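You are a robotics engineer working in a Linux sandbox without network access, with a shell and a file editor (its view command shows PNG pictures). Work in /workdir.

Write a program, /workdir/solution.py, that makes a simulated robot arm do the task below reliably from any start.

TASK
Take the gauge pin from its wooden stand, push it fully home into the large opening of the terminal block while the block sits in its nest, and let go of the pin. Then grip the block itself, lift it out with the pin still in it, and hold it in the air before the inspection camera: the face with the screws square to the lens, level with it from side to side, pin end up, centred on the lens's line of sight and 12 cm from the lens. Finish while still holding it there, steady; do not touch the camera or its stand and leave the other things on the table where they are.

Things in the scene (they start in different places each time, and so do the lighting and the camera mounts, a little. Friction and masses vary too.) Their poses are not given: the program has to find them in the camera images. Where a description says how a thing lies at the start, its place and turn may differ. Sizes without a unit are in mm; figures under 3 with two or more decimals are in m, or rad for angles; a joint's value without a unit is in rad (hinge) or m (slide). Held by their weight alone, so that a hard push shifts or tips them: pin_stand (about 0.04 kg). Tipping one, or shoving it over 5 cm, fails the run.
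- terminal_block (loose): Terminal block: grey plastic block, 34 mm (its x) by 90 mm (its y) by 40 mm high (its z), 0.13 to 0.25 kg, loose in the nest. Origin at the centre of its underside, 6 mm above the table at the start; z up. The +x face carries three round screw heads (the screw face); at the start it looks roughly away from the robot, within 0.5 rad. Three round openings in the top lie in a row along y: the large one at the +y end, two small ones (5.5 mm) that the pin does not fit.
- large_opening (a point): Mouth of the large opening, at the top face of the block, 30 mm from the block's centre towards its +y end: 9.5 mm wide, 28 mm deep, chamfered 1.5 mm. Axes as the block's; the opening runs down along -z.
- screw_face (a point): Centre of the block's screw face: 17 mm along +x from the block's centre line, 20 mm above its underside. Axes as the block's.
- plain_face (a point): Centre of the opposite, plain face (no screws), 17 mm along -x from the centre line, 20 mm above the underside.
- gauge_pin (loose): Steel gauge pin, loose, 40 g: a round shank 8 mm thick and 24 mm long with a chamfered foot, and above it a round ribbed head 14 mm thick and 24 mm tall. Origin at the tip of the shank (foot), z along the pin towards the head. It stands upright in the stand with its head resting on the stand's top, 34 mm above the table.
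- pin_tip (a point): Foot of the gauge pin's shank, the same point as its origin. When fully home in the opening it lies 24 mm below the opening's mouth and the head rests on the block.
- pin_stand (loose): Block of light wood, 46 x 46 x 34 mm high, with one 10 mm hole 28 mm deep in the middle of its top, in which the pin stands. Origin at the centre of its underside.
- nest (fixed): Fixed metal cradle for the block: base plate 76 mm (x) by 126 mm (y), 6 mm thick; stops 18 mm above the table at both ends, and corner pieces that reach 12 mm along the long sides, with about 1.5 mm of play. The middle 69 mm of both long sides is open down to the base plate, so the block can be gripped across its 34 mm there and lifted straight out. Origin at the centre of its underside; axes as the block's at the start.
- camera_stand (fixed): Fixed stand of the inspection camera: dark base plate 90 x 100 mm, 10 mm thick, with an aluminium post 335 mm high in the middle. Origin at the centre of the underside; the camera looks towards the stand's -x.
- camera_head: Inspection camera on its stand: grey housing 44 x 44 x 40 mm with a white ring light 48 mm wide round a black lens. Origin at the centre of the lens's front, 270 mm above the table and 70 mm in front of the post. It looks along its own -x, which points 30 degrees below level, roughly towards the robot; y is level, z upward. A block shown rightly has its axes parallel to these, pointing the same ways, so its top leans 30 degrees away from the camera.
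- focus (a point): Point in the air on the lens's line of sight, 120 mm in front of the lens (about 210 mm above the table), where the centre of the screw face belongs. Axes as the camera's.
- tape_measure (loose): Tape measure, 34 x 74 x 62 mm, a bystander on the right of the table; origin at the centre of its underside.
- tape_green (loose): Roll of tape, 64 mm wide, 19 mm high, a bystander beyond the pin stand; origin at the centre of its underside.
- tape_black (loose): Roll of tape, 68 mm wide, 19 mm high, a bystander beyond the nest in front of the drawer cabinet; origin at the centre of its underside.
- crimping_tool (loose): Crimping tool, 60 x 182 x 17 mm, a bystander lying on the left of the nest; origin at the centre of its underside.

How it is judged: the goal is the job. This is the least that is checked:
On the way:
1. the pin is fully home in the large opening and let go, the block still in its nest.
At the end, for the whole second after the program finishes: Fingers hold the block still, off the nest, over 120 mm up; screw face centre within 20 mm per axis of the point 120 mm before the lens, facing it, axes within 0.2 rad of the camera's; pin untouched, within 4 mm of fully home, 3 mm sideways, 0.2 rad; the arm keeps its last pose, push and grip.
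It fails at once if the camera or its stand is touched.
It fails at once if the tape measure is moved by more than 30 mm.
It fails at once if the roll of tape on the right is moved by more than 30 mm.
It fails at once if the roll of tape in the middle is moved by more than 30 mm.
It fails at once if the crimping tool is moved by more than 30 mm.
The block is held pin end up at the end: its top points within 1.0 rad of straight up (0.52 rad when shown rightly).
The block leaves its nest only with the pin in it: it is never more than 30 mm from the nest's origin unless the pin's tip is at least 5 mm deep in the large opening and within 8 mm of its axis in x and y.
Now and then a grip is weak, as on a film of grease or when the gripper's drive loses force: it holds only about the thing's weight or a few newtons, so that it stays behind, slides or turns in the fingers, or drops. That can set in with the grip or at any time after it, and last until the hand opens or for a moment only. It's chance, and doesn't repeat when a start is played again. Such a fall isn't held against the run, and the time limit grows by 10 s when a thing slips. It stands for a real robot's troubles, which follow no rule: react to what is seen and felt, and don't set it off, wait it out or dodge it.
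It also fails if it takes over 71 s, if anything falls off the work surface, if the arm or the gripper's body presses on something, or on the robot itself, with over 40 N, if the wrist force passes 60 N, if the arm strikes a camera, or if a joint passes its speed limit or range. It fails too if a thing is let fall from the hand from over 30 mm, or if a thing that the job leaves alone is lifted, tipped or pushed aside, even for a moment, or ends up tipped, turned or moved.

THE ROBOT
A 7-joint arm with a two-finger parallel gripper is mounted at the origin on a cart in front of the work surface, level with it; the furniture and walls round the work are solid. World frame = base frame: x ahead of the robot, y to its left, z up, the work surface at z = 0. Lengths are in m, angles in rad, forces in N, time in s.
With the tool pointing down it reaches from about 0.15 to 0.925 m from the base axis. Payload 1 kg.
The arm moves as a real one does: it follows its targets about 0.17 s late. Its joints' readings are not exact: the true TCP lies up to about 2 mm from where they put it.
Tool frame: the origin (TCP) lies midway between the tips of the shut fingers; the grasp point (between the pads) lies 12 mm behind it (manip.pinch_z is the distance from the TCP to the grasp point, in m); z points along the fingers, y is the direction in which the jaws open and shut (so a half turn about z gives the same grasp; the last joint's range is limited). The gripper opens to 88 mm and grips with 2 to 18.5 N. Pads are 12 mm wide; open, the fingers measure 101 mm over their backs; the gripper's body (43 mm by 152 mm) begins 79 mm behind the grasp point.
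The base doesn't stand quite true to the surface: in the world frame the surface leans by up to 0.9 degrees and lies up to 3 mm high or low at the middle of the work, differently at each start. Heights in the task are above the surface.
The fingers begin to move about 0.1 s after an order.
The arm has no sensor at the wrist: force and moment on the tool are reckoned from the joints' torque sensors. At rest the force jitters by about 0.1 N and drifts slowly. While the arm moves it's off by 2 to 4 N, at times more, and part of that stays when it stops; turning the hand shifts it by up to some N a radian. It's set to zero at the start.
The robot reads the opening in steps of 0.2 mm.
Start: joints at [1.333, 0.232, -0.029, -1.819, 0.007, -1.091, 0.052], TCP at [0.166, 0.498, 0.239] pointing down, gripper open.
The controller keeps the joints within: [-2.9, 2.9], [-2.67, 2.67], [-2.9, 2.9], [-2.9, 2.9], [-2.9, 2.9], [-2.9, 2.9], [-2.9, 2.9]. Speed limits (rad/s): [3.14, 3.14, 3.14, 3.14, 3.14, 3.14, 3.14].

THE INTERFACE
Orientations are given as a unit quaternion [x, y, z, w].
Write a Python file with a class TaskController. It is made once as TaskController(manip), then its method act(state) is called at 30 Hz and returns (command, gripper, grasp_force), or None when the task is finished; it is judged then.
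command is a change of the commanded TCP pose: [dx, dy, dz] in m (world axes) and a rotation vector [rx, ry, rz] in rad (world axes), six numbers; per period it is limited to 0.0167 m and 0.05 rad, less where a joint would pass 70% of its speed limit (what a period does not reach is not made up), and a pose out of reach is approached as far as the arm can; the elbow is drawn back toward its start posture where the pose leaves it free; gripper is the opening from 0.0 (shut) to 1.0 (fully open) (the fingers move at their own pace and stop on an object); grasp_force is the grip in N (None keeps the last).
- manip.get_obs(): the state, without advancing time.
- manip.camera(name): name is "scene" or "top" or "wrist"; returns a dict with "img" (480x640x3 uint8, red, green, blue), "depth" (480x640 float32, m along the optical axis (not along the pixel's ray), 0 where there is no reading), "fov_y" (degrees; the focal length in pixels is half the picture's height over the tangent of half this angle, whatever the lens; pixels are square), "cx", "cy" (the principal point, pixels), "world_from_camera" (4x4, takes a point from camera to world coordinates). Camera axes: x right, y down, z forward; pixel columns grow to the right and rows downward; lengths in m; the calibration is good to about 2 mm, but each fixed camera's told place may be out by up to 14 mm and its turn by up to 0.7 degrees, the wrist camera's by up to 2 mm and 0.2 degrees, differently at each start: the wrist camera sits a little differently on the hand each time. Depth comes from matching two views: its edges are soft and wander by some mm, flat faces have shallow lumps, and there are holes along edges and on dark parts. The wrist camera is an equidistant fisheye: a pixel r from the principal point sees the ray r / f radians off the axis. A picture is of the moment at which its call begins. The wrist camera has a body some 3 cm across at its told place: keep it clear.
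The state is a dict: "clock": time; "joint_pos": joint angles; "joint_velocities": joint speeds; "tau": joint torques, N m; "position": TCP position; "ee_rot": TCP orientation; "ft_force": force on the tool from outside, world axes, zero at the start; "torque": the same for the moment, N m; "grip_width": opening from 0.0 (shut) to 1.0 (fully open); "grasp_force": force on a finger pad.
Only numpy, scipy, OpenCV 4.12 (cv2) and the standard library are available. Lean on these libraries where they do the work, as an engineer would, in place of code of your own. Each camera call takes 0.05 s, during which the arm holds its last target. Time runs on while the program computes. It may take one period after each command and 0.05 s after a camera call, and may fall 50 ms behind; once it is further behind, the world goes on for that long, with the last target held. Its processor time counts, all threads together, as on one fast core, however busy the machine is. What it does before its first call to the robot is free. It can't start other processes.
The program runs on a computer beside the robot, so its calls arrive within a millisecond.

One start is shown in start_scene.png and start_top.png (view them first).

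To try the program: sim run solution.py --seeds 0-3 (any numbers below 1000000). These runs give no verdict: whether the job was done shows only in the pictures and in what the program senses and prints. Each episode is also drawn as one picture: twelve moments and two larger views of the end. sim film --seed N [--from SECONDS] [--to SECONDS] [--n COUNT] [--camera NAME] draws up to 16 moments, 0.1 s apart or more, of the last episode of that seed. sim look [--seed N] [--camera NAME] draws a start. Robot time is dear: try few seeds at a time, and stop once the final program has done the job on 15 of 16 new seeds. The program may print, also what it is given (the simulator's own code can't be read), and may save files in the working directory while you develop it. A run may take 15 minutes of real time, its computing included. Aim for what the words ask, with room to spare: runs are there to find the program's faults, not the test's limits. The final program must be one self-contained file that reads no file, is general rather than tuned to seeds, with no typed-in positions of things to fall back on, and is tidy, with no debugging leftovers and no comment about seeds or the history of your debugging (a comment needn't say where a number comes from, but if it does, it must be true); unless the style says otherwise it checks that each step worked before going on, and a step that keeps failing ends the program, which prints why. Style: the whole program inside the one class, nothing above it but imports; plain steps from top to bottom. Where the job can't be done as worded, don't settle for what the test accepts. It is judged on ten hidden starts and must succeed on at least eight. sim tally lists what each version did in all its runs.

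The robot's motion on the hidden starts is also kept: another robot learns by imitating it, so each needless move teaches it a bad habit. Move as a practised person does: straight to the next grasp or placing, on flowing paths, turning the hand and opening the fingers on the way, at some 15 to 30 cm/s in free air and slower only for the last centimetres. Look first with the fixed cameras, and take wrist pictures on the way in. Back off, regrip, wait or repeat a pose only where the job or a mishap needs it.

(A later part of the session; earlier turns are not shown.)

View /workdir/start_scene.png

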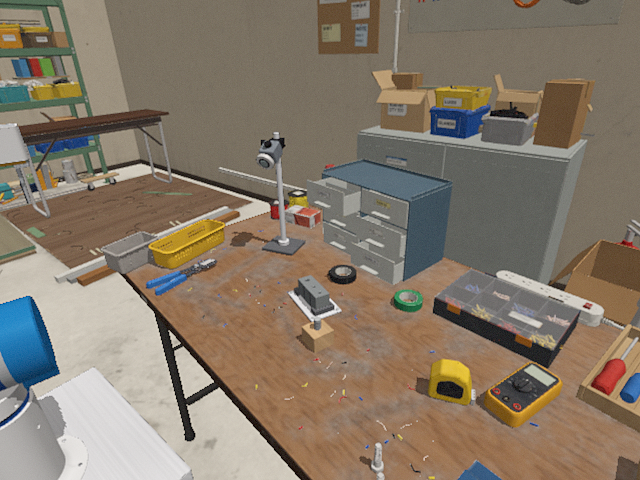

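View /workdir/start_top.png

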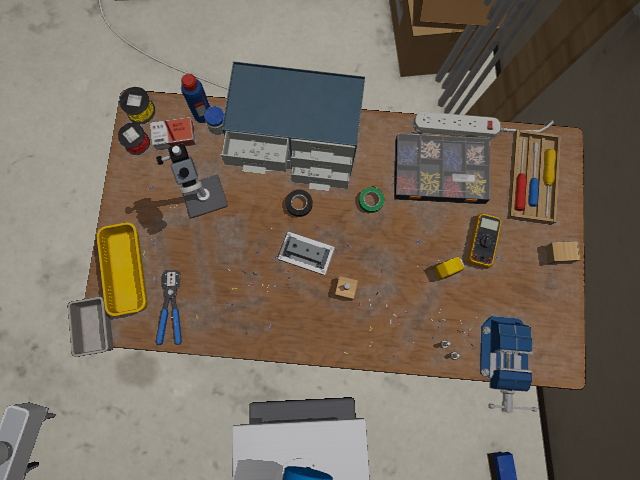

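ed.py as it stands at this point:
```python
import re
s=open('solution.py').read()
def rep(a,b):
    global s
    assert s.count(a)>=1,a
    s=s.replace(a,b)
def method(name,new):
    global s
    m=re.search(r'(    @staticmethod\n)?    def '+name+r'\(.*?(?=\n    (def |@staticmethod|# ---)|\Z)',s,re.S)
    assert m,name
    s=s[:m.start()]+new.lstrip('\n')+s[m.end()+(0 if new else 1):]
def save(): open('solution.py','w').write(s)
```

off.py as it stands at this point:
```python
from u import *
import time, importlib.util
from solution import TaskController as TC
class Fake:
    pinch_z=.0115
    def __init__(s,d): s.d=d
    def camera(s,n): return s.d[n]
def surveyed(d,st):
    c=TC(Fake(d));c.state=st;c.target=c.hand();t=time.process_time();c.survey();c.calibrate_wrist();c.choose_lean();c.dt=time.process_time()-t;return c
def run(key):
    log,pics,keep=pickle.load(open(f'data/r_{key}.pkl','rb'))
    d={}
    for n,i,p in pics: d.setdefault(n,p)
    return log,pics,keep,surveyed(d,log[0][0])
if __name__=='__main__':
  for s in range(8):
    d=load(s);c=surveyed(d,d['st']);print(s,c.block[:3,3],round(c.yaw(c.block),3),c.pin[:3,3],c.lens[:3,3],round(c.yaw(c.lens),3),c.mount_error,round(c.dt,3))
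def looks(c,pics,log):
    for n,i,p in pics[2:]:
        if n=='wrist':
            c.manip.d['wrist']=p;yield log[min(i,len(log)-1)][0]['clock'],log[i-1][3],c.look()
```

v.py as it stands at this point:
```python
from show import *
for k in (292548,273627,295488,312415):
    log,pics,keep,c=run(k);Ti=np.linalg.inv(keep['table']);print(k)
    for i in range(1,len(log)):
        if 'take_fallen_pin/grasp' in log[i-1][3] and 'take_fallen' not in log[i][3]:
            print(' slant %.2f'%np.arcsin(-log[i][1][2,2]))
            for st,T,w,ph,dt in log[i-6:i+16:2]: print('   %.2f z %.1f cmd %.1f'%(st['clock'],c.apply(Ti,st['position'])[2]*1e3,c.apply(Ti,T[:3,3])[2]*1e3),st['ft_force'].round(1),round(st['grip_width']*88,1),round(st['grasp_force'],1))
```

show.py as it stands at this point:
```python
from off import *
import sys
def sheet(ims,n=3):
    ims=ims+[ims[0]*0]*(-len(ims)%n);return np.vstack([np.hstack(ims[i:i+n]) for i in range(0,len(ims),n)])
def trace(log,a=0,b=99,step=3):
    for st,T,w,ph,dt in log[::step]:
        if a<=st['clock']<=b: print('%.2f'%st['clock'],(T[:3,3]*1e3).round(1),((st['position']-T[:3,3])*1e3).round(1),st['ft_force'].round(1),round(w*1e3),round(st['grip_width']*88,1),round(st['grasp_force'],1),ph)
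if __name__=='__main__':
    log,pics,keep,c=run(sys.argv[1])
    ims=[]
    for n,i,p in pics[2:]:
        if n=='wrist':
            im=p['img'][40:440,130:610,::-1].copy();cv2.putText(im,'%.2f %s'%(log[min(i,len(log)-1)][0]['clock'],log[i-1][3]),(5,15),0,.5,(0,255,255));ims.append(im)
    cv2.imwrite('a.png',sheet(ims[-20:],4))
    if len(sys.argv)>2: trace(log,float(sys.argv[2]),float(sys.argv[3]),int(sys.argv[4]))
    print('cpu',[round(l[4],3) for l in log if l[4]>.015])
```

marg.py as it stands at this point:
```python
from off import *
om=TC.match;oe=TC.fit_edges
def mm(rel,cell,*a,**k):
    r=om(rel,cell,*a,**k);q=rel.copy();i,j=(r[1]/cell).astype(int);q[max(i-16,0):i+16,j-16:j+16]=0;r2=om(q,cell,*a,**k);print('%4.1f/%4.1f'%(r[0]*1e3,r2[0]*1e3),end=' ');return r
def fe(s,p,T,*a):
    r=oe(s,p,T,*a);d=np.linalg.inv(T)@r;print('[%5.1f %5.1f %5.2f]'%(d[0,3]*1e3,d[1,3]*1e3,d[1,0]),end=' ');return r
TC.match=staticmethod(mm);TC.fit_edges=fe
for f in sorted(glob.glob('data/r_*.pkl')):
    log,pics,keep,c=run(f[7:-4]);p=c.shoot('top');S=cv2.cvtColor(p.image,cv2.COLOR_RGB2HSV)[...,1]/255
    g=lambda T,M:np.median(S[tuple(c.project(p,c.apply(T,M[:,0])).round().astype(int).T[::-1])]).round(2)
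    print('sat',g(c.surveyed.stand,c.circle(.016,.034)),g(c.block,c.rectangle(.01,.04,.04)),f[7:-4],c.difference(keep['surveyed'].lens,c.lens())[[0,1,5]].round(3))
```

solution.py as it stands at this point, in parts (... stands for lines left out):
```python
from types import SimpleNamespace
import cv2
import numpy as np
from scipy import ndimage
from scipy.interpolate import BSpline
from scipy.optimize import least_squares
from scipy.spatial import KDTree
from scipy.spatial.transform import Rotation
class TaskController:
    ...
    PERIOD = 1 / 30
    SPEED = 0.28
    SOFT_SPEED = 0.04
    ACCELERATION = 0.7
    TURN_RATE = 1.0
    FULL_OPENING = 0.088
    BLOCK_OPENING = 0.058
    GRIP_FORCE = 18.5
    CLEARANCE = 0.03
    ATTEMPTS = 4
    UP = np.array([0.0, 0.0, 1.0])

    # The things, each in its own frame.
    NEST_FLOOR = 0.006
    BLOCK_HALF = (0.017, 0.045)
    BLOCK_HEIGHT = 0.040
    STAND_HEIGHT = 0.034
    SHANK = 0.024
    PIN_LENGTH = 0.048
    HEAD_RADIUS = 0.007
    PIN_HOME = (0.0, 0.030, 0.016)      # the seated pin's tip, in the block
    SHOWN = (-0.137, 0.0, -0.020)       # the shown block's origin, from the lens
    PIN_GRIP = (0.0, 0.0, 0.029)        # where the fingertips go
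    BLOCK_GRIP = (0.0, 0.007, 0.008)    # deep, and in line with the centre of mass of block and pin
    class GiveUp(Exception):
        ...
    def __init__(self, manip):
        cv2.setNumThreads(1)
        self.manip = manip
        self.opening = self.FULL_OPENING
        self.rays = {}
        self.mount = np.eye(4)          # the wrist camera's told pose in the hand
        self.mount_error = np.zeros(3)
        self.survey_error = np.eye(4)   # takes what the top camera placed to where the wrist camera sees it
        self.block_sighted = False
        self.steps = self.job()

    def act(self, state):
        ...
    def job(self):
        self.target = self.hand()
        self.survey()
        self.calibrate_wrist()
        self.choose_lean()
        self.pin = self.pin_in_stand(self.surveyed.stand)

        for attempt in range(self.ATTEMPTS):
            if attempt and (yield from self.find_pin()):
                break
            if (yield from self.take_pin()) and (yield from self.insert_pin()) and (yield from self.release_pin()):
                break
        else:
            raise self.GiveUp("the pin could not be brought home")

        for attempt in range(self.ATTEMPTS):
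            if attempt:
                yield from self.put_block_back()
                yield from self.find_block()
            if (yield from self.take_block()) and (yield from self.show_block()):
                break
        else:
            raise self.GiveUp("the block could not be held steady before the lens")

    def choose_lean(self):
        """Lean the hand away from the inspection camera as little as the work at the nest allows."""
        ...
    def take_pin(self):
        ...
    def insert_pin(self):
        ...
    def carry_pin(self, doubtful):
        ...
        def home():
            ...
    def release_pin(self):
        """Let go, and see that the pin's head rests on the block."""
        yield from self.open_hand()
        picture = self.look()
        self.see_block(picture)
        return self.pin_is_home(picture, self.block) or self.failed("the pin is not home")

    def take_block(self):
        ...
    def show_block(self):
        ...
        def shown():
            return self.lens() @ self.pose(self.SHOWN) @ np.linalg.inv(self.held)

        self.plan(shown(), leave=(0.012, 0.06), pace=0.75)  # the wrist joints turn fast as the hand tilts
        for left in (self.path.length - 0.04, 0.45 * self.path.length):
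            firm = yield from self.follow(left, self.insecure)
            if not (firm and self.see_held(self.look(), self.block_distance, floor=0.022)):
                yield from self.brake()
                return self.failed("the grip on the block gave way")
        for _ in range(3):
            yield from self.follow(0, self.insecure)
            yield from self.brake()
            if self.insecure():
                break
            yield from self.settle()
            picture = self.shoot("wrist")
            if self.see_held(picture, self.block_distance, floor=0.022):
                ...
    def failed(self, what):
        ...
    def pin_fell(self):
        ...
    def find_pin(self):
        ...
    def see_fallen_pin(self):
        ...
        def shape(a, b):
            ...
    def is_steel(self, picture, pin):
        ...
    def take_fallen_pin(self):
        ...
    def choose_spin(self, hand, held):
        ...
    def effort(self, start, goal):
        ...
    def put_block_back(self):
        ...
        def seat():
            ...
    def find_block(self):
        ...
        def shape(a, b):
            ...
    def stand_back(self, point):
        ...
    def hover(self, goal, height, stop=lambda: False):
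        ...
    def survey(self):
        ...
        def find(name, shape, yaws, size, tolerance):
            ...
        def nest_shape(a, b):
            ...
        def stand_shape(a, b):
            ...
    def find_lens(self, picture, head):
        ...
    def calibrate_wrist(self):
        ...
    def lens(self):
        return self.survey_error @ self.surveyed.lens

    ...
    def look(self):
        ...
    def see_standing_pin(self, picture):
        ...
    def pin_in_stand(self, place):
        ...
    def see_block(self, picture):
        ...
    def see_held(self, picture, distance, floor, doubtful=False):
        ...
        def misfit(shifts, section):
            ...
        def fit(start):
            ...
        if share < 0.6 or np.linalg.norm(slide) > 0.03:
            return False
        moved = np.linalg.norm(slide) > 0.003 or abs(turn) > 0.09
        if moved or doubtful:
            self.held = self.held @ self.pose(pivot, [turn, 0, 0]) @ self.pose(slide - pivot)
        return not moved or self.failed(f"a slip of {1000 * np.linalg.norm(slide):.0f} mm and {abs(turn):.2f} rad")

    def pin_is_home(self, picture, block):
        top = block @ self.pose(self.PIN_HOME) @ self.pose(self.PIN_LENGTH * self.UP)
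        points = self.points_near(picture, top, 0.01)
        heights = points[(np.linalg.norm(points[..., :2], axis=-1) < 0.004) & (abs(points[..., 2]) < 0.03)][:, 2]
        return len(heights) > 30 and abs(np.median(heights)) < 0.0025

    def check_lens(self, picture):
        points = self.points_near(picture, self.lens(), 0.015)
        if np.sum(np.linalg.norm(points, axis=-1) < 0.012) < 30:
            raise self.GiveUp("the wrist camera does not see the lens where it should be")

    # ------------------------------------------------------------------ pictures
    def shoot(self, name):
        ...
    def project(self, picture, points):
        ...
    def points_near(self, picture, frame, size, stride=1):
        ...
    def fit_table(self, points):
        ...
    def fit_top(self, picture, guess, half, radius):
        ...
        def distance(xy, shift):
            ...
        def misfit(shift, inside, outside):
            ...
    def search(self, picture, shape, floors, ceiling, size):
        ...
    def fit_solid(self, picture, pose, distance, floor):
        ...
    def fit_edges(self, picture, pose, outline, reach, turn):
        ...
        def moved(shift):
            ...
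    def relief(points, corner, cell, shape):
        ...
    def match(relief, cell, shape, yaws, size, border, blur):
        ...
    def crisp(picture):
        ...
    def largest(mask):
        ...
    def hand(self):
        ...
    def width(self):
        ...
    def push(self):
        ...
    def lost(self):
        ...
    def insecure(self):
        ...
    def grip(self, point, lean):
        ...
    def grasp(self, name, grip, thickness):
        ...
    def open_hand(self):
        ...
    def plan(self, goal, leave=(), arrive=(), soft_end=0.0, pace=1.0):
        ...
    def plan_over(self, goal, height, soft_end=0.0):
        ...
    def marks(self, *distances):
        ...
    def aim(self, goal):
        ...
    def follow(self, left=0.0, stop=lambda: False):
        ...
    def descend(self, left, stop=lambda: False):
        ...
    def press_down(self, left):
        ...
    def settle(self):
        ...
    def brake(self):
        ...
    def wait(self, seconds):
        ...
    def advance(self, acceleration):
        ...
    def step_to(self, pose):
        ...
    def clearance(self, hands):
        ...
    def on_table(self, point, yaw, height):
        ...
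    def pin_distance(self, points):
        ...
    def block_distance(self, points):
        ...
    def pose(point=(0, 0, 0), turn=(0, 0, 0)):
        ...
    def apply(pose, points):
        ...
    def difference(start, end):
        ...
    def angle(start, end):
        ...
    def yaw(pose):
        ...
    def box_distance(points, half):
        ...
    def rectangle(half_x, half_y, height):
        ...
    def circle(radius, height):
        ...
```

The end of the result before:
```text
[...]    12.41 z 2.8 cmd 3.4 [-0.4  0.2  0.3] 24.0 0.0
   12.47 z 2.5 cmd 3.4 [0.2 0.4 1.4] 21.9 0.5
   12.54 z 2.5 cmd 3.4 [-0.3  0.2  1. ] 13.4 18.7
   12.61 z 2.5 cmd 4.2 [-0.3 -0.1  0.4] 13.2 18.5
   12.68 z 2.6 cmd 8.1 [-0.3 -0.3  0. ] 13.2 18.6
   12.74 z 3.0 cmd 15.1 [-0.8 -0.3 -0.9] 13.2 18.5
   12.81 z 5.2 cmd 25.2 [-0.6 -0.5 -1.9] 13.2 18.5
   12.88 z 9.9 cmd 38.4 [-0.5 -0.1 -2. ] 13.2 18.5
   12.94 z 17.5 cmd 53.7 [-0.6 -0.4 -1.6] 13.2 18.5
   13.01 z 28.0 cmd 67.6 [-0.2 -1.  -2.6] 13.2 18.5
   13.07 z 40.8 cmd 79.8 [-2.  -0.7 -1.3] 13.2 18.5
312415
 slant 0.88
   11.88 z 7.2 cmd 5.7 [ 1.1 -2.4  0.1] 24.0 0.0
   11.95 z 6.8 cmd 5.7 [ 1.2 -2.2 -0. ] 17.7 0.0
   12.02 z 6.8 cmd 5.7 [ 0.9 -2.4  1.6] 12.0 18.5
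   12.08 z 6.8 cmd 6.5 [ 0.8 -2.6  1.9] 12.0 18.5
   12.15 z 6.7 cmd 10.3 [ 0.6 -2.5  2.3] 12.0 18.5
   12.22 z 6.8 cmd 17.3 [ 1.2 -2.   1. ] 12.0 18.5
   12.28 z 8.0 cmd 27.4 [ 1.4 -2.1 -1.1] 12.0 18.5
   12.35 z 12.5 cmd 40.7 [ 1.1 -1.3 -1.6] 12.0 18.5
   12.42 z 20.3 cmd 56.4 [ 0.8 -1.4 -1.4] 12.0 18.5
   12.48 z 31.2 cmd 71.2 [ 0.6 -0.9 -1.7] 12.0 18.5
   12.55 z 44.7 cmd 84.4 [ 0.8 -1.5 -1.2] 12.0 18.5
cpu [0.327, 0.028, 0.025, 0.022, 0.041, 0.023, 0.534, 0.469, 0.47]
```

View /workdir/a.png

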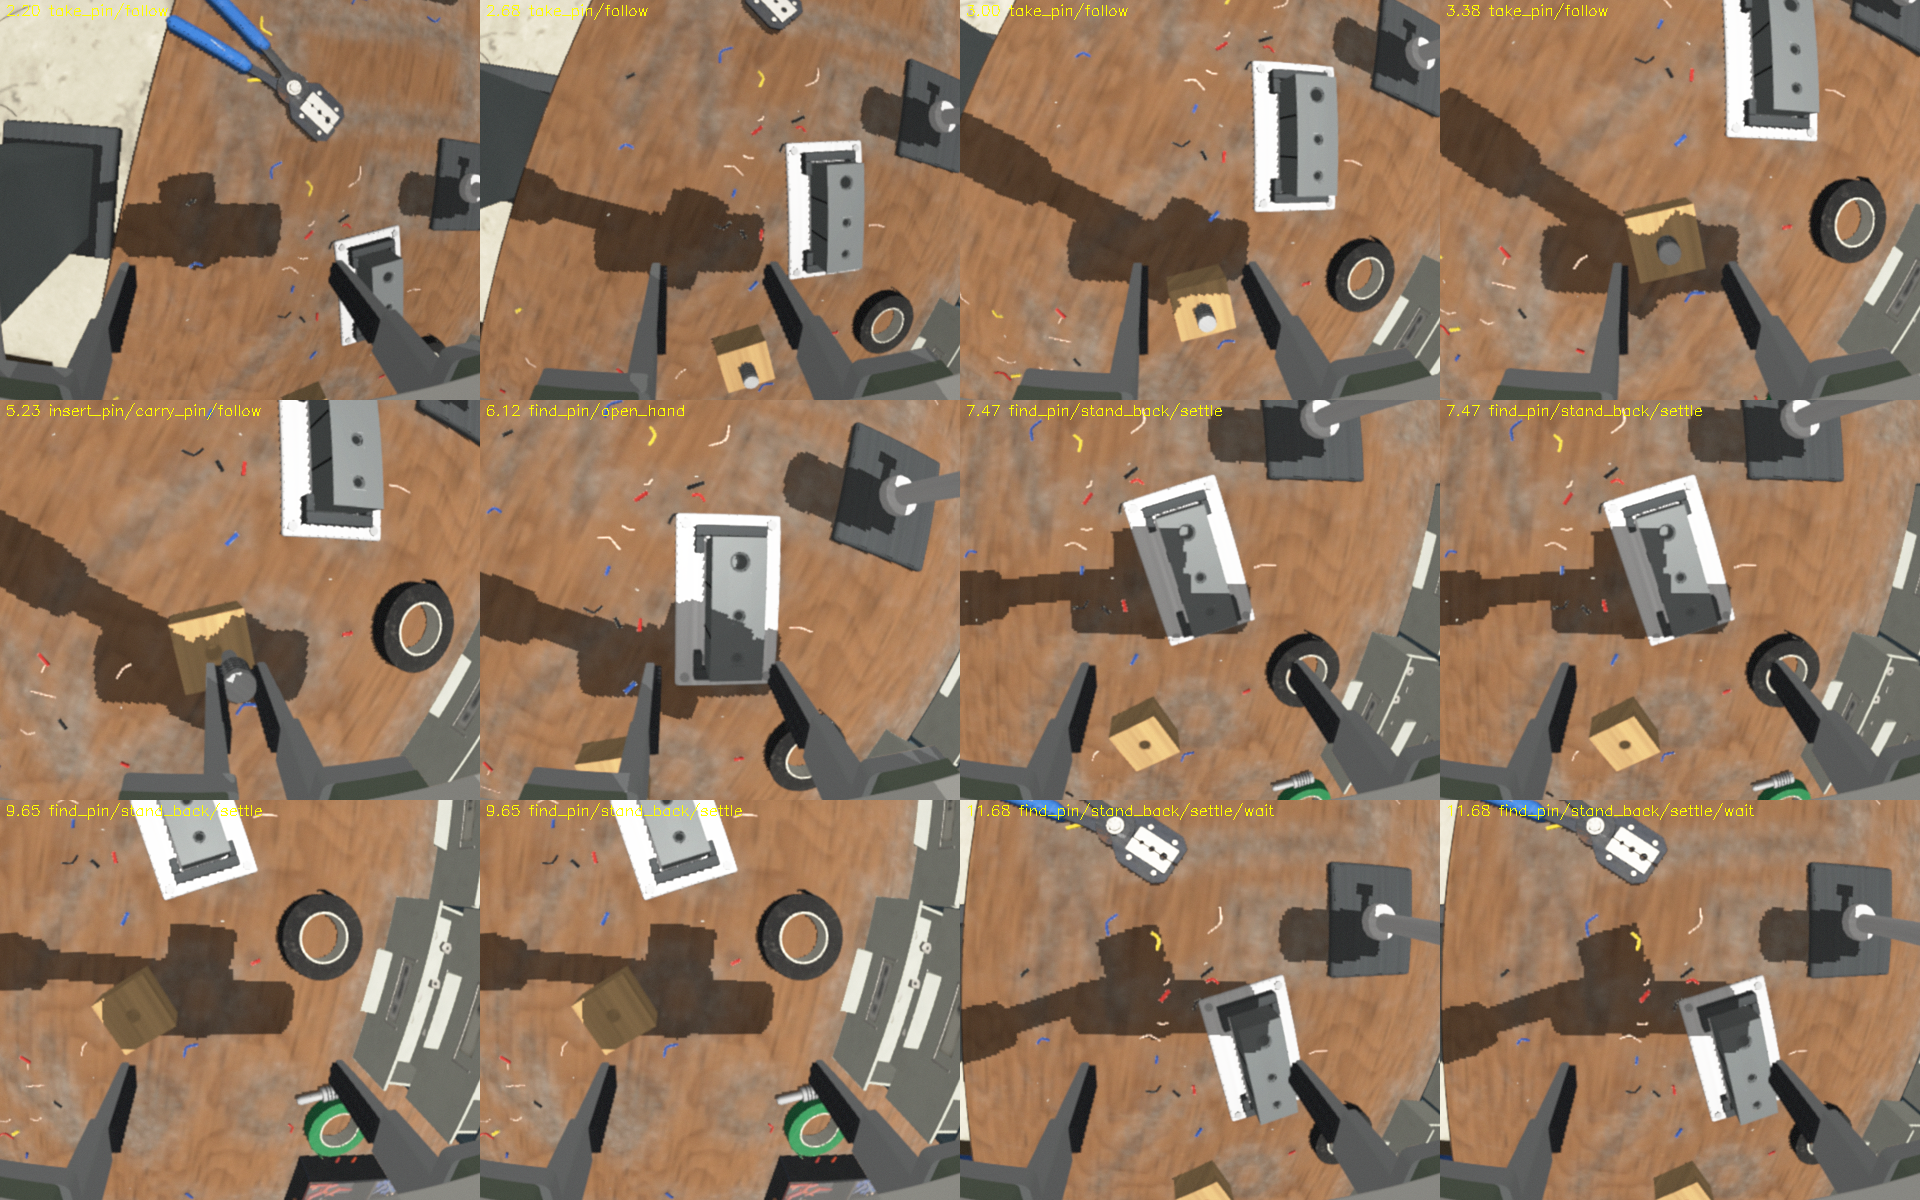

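```bash
cd /workdir; python3 - <<'E'
from ed import *
method('pin_is_home','''
    def pin_is_home(self, picture, block):
        """Whether the pin's head is seen over the large opening, and no higher than when it rests on the block."""
        points = self.points_near(picture, block @ self.pose(self.PIN_HOME + self.PIN_LENGTH * self.UP), 0.01)
        heights = points[(np.linalg.norm(points[..., :2], axis=-1) < 0.008) & (abs(points[..., 2]) < 0.02)][:, 2]
        return len(heights) > 80 and abs(np.percentile(heights, 95)) < 0.0028
''')
rep('''        for attempt in range(self.ATTEMPTS):
            if attempt and (yield from self.find_pin()):
                break
            if (yield from self.take_pin()) and (yield from self.insert_pin()) and (yield from self.release_pin()):
                break
''','''        for _ in range(self.ATTEMPTS):
            if (yield from self.take_pin()) and (yield from self.insert_pin()) and (yield from self.release_pin()):
                break
            found_home = yield from self.find_pin()
            if found_home:
                break
''')
rep("ATTEMPTS = 4","ATTEMPTS = 5")
save()
E
cat > v.py <<'E'
from off import *
import solution
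H=[];op=np.percentile
def pc(*a): H.append((len(a[0]),op(*a)));return H[-1][1]
np.percentile=pc;res={}
for f in sorted(glob.glob('data/r_*.pkl')):
    log,pics,keep,c=run(f[7:-4])
    for t,ph,p in looks(c,pics,log):
        H.clear()
        if ph.startswith(('take_pin','insert','release')): c.see_block(p)
        if ph.startswith('release'): k='release';r=c.pin_is_home(p,c.block)
        elif ph.startswith('take_pin'): k='empty';r=c.pin_is_home(p,c.block)
        elif ph.startswith(('show_block/settle','show_block/wait')):
            k='final';r=c.pin_is_home(p,p.hand@keep['held']);c.survey_error=keep['survey_error'];c.check_lens(p)
        else: continue
        res.setdefault(k,[]).append((r,*(H[0] if H else(0,0))))
for k,r in res.items(): r=np.array(r,float);print(k,len(r),'home:',r[:,0].sum(),'n min',r[:,1].min(),'height mm',np.sort(r[:,2]*1e3).round(1)[[0,1,len(r)//2,-2,-1]])
E
OMP_NUM_THREADS=1 python3 v.py; awk 'length>120{print NR": "length}' solution.py; grep -n -i -E "seed|todo|debug|open\(" solution.py
```

```text
Traceback (most recent call last):
  File "/workdir/v.py", line 14, in <module>
    k='final';r=c.pin_is_home(p,p.hand@keep['held']);c.survey_error=keep['survey_error'];c.check_lens(p)
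                                                                                         ~~~~~~~~~~~~^^^
  File "/workdir/solution.py", line 529, in check_lens
    raise self.GiveUp("the wrist camera does not see the lens where it should be")
solution.TaskController.GiveUp: the wrist camera does not see the lens where it should be
```

```bash
cd /workdir; sed -i "s/c.check_lens(p)/print(f[7:-4],round(t,1),keep['lean'],np.sum(np.linalg.norm(c.points_near(p,c.lens(),.015),axis=-1)<.012),end=' | ')/; s/c.survey_error=keep\['survey_error'\]/c.survey_error=keep.get('survey_error')/" v.py; OMP_NUM_THREADS=1 python3 v.py
```

```text
244989 12.1 0.0 890 | 252174 12.1 0.0 962 | 254422 14.0 0.0 771 | 261041 11.4 0.0 381 | 261041 12.2 0.0 945 | 261812 37.7 0.0 937 | 264113 20.8 0.0 895 | 272467 14.2 0.0 992 | 273627 21.3 0.0 924 | 276425 11.6 0.0 914 | 283663 13.8 0.08 963 | 283905 11.8 0.0 979 | 284378 11.4 0.16 875 | 285408 12.0 0.0 965 | 287268 13.4 0.0 872 | 293041 17.0 0.0 976 | 293591 22.2 0.0 757 | 295488 21.9 0.0 1020 | 296129 10.7 0.32 785 | 297579 11.9 0.0 0 | 297579 12.9 0.0 946 | 297956 11.5 0.0 948 | 304363 22.0 0.0 861 | 311812 12.4 0.32 920 | 312415 23.0 0.0 908 | 312457 11.2 0.0 954 | 317361 11.5 0.0 915 | empty 136 home: 0.0 n min 0.0 height mm [-17.9   0.    0.    0.    0. ]
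release 29 home: 29.0 n min 1055.0 height mm [-2.2 -1.8  0.4  1.   1.1]
final 27 home: 27.0 n min 1715.0 height mm [-1.3 -0.9 -0.1  1.1  1.6]
```

```bash
cd /workdir; python3 - <<'E'
from ed import *
rep("abs(np.percentile(heights, 95)) < 0.0028","-0.004 < np.percentile(heights, 95) < 0.0028");save()
E
sim run solution.py --seeds 100-115 > final.txt; grep -v -E "drawn|printed" final.txt; cat > v.py <<'E'
from show import *
import re
F=re.findall(r'seed (\d+) drawn, picture: (\S+)',open('final.txt').read());A=[];B=[]
for s,f in F:
    im=cv2.imread(f);a=cv2.resize(im[830:1050,250:600],None,fx=1.35,fy=1.35);b=im[735:1055,660:1130].copy()
    for x,L in((a,A),(b,B)): cv2.putText(x,s,(5,20),0,.7,(0,255,255),2);L.append(x)
cv2.imwrite('a.png',sheet(A,4));cv2.imwrite('b.png',sheet(B,4));print(len(F))
E
python3 v.py
```

View /workdir/a.png

View /workdir/b.png

```text
seed 100: ran (13.85 s, 0.23 s of it while the program computed)
  peaks (forces smoothed over 0.04 s; joint_speed as a share of its limit): {'wrist_N': 5.14, 'joint_speed': 0.25}
    Done: the block is held before the lens with the pin home.
seed 101: ran (12.86 s, 0.24 s of it while the program computed)
  peaks (forces smoothed over 0.04 s; joint_speed as a share of its limit): {'wrist_N': 7.73, 'joint_speed': 0.29}
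    Done: the block is held before the lens with the pin home.
seed 102: ran (13.31 s, 0.26 s of it while the program computed)
  peaks (forces smoothed over 0.04 s; joint_speed as a share of its limit): {'wrist_N': 4.05, 'joint_speed': 0.31}
    Done: the block is held before the lens with the pin home.
seed 103: ran (12.37 s, 0.25 s of it while the program computed)
  peaks (forces smoothed over 0.04 s; joint_speed as a share of its limit): {'wrist_N': 6.51, 'joint_speed': 0.42}
    Done: the block is held before the lens with the pin home.
seed 104: ran (14.12 s, 0.24 s of it while the program computed)
  peaks (forces smoothed over 0.04 s; joint_speed as a share of its limit): {'wrist_N': 6.39, 'joint_speed': 0.25}
    Done: the block is held before the lens with the pin home.
seed 105: ran (16.6 s, 0.23 s of it while the program computed)
  peaks (forces smoothed over 0.04 s; joint_speed as a share of its limit): {'wrist_N': 6.46, 'joint_speed': 0.39}
    10.7 s: a slip of 3 mm and 0.00 rad
    10.8 s: the grip on the block gave way
    Done: the block is held before the lens with the pin home.
seed 106: ran (12.87 s, 0.23 s of it while the program computed)
  peaks (forces smoothed over 0.04 s; joint_speed as a share of its limit): {'wrist_N': 4.68, 'joint_speed': 0.36}
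    Done: the block is held before the lens with the pin home.
seed 107: ran (13.26 s, 0.24 s of it while the program computed)
  peaks (forces smoothed over 0.04 s; joint_speed as a share of its limit): {'wrist_N': 4.03, 'joint_speed': 0.38}
    Done: the block is held before the lens with the pin home.
seed 108: ran (13.72 s, 0.21 s of it while the program computed)
  peaks (forces smoothed over 0.04 s; joint_speed as a share of its limit): {'wrist_N': 6.24, 'joint_speed': 0.27}
    Done: the block is held before the lens with the pin home.
seed 109: ran (13.97 s, 0.26 s of it while the program computed)
  peaks (forces smoothed over 0.04 s; joint_speed as a share of its limit): {'wrist_N': 8.5, 'joint_speed': 0.26}
    9.4 s: the grip on the block gave way
    9.4 s: a slip of 3 mm and 0.01 rad
    Done: the block is held before the lens with the pin home.
seed 110: ran (13.97 s, 0.22 s of it while the program computed)
  peaks (forces smoothed over 0.04 s; joint_speed as a share of its limit): {'wrist_N': 4.2, 'joint_speed': 0.36}
    Done: the block is held before the lens with the pin home.
seed 111: ran (13.7 s, 0.22 s of it while the program computed)
  peaks (forces smoothed over 0.04 s; joint_speed as a share of its limit): {'wrist_N': 3.89, 'joint_speed': 0.39}
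    Done: the block is held before the lens with the pin home.
seed 112: ran (13.82 s, 0.24 s of it while the program computed)
  peaks (forces smoothed over 0.04 s; joint_speed as a share of its limit): {'wrist_N': 7.71, 'joint_speed': 0.36}
    Done: the block is held before the lens with the pin home.
seed 113: ran (12.52 s, 0.17 s of it while the program computed)
  peaks (forces smoothed over 0.04 s; joint_speed as a share of its limit): {'wrist_N': 7.72, 'joint_speed': 0.3}
    Done: the block is held before the lens with the pin home.
seed 114: ran (12.69 s, 0.24 s of it while the program computed)
  peaks (forces smoothed over 0.04 s; joint_speed as a share of its limit): {'wrist_N': 5.82, 'joint_speed': 0.52}
    Done: the block is held before the lens with the pin home.
seed 115: ran (13.38 s, 0.27 s of it while the program computed)
  peaks (forces smoothed over 0.04 s; joint_speed as a share of its limit): {'wrist_N': 4.51, 'joint_speed': 0.35}
    Done: the block is held before the lens with the pin home.
16 run
16
```

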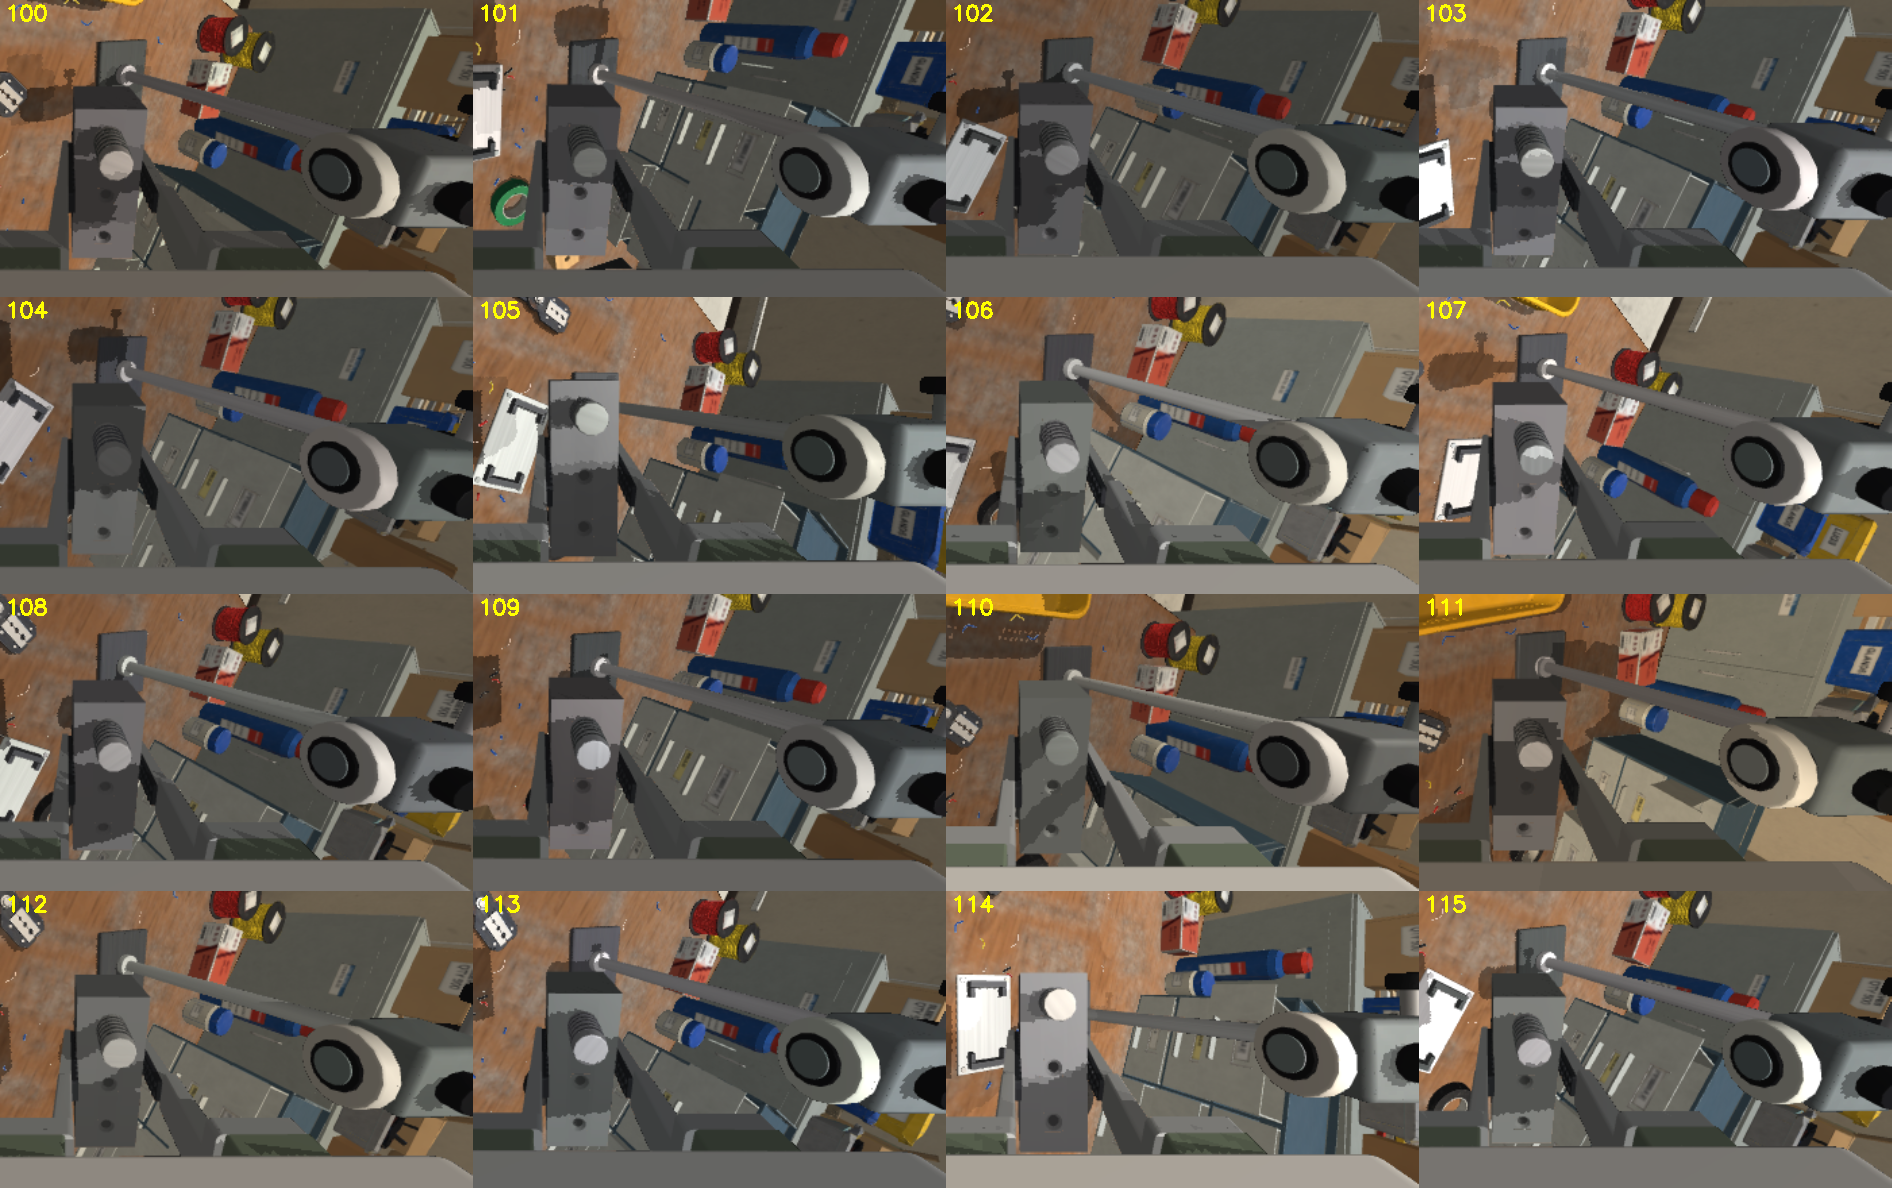

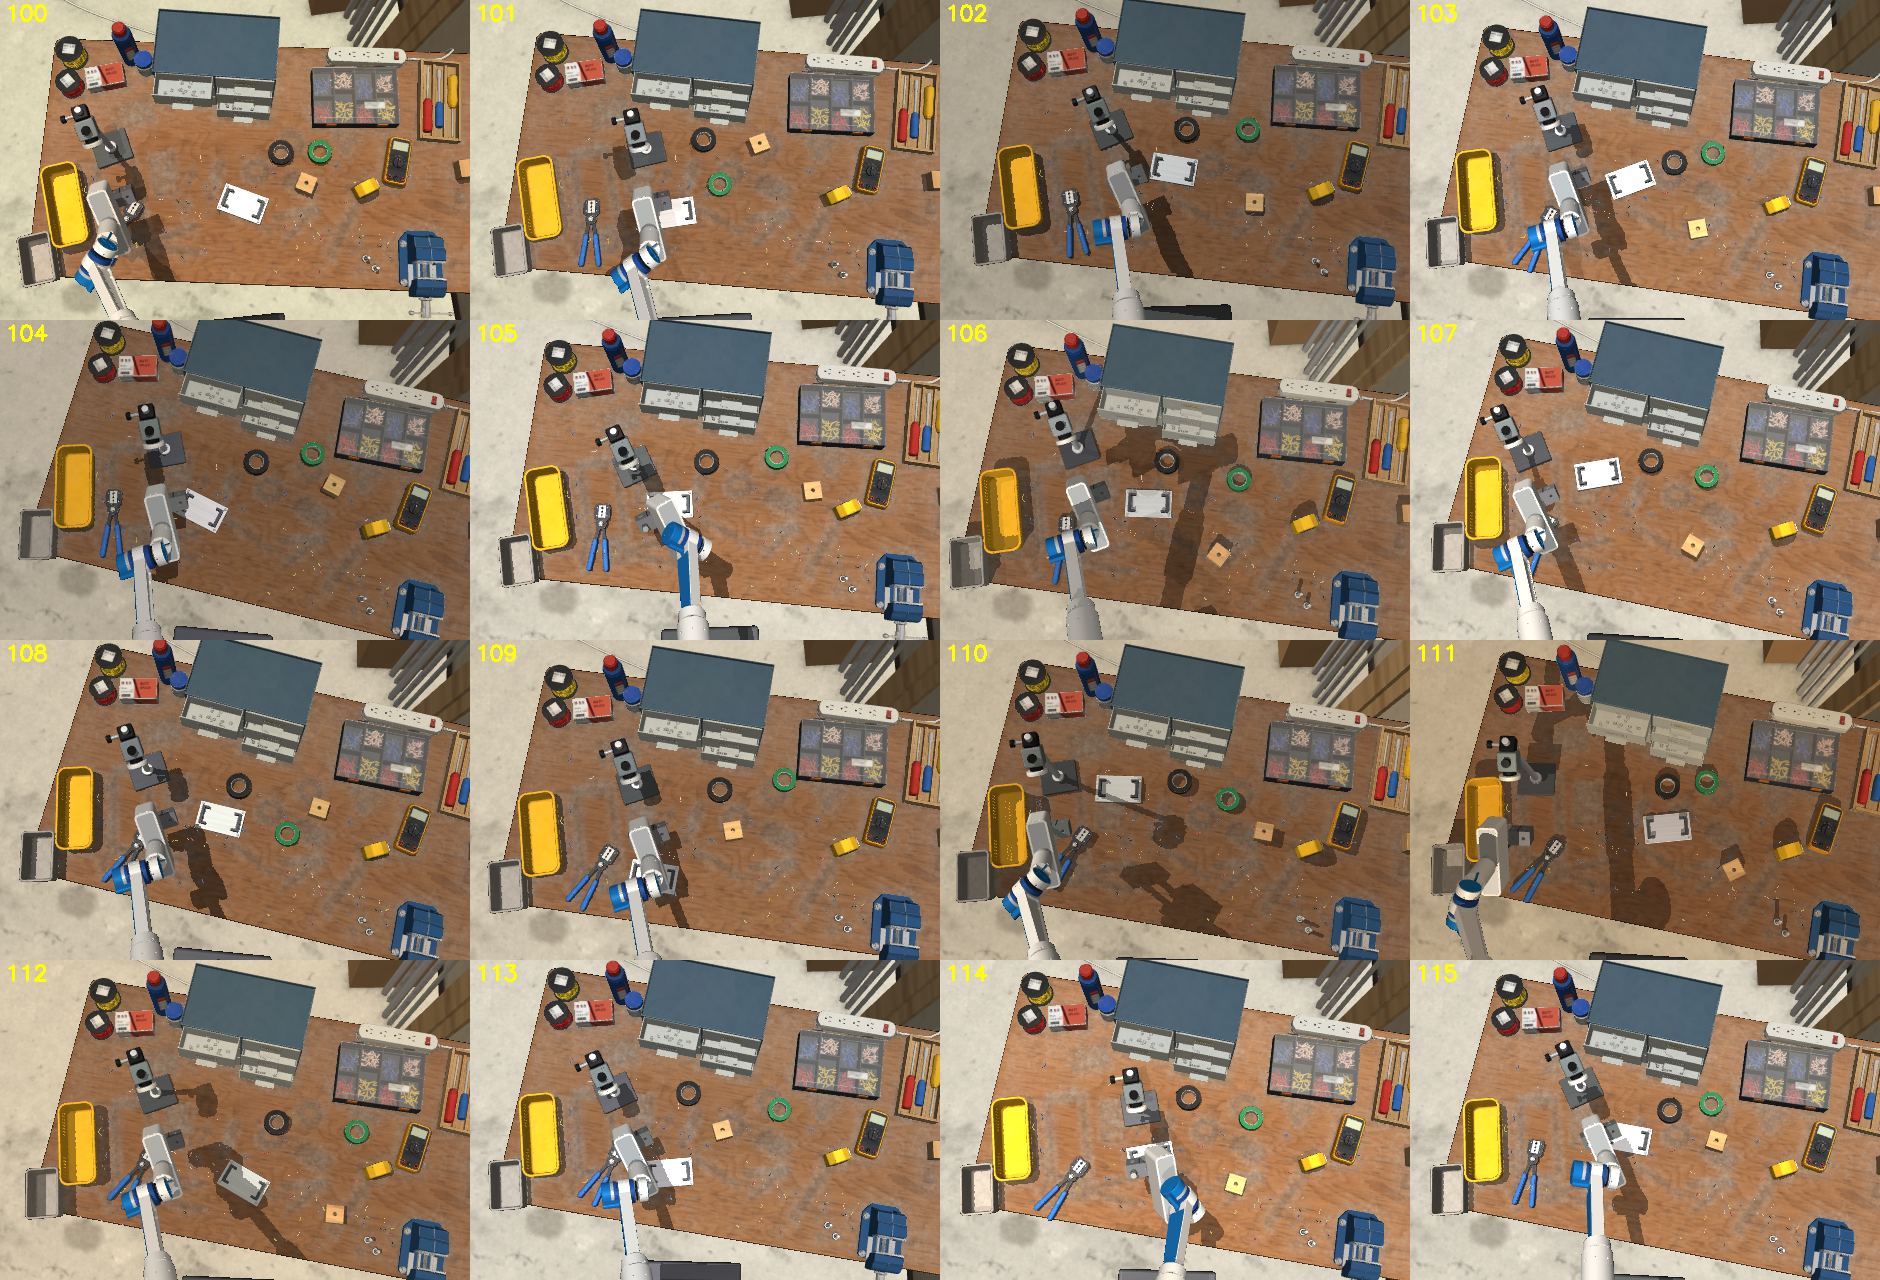

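```bash
cd /workdir; sim film --seed 105 --from 9.9 --to 11.1 --n 4 --camera wrist | tee o3.txt; python3 - <<'E'
import cv2,re,numpy as np
im=cv2.imread(re.search(r'/workdir/pics/\S+png',open('o3.txt').read())[0]);print(im.shape)
H,W=im.shape[:2];n=4 if W/H>3 else 2;w=W//n;h=w*3//4
T=[im[r*h:(r+1)*h,c*w:(c+1)*w] for r in range(H//h) for c in range(n)][:4]
cv2.imwrite('a.png',np.hstack([cv2.resize(t[int(.45*h):int(.82*h),int(.46*w):int(.66*w)],(480,666),interpolation=cv2.INTER_CUBIC) for t in T]))
E
sim tally | tail -25
```

View /workdir/a.png

```text
picture: /workdir/pics/part_1_105.png
(900, 1200, 3)
versions 1-3: 11 runs
version 4, dev.py: 4 runs, on seeds 4-7; peak wrist force 8 N, highest fall 0 mm, largest shift of a thing to be left alone 2 mm
version 5, devf.py: 8 runs, on seeds 8-15; peak wrist force 2 N, highest fall 62 mm, largest shift of a thing to be left alone 1 mm
version 6, devf.py: 6 runs, on seeds 8-13; peak wrist force 10 N, highest fall 60 mm, largest shift of a thing to be left alone 2 mm
version 7, devf.py: 6 runs, on seeds 16-21; peak wrist force 17 N, highest fall 94 mm, largest shift of a thing to be left alone 3 mm
version 8, dev.py: 8 runs, on seeds 30-37; peak wrist force 9 N, highest fall 0 mm, largest shift of a thing to be left alone 1 mm
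version 9, devf.py: 1 runs, on seeds 40; peak wrist force 6 N, highest fall 0 mm, largest shift of a thing to be left alone 2 mm
version 10, devf.py: 2 runs, on seeds 41-42; peak wrist force 8 N, highest fall 0 mm, largest shift of a thing to be left alone 1 mm
version 11, devf.py: 3 runs, on seeds 8,43-44; peak wrist force 8 N, highest fall 646 mm, largest shift of a thing to be left alone 278 mm
version 12, devf.py: 2 runs, on seeds 45-46; peak wrist force 7 N, highest fall 0 mm, largest shift of a thing to be left alone 1 mm
version 13, devf.py: 1 runs, on seeds 44; peak wrist force 4 N, highest fall 52 mm, largest shift of a thing to be left alone 1 mm
version 14, devf.py: 2 runs, on seeds 41-42; peak wrist force 7 N, highest fall 50 mm, largest shift of a thing to be left alone 5 mm
version 15, solution.py as it stands: 16 runs, on seeds 100-115; peak wrist force 8 N, highest fall 0 mm, largest shift of a thing to be left alone 2 mm
```

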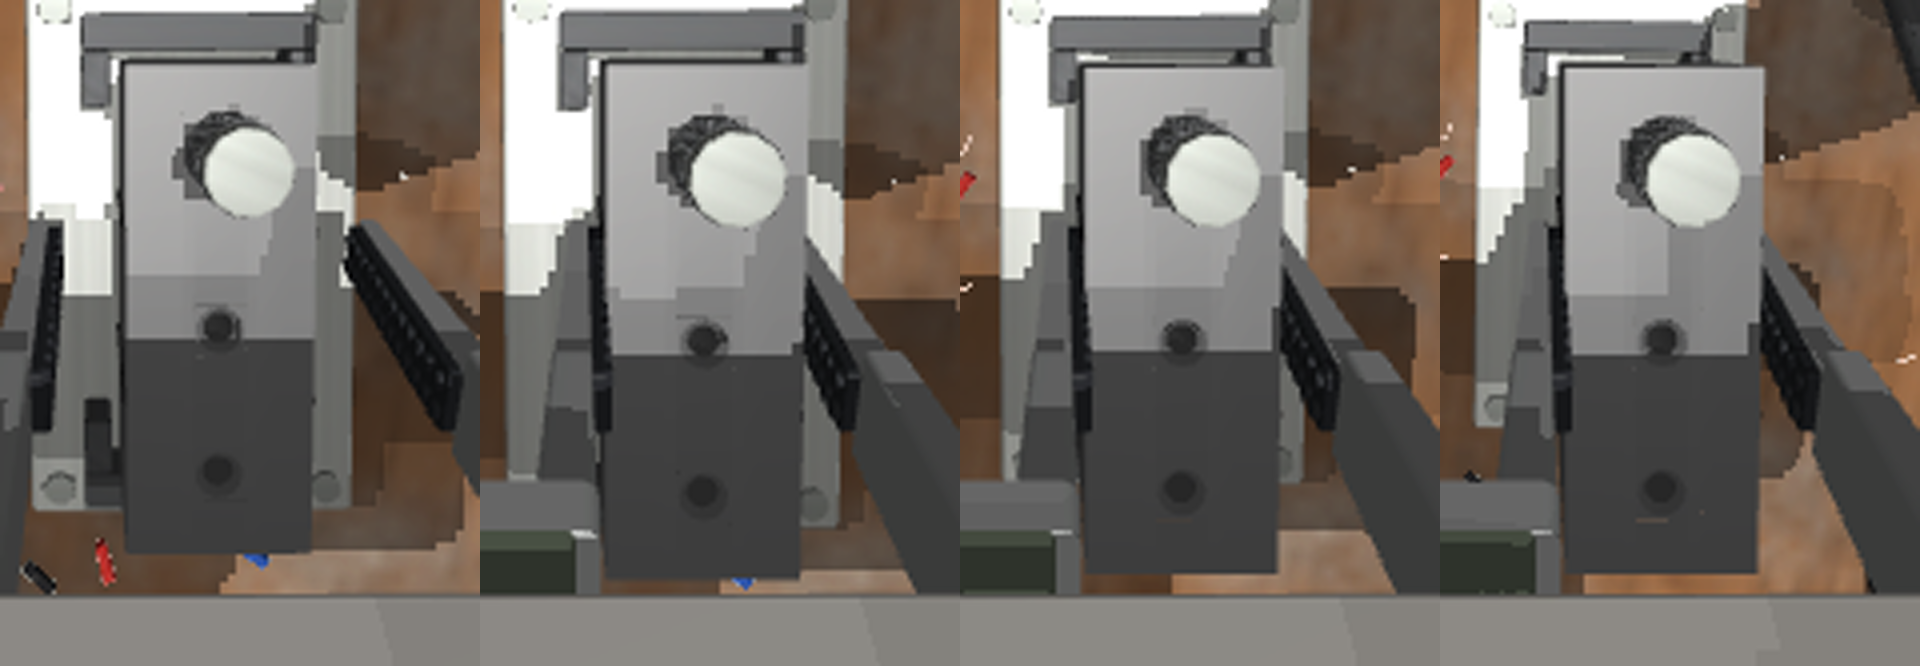

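```bash
cd /workdir; rm -rf data __pycache__ a.png b.png o.txt o2.txt o3.txt final.txt probe0.py probe1.py u.py v.py ov.py kin.py camfit.py off.py show.py dbg.py pl.py fp.py marg.py rnd.py ev.py ed.py dev.py devf.py devtail.py faulttail.py; ls; sim tally | tail -1
```

```text
pics
solution.py
start_scene.png
start_top.png
version 15, solution.py as it stands: 16 runs, on seeds 100-115; peak wrist force 8 N, highest fall 0 mm, largest shift of a thing to be left alone 2 mm
```

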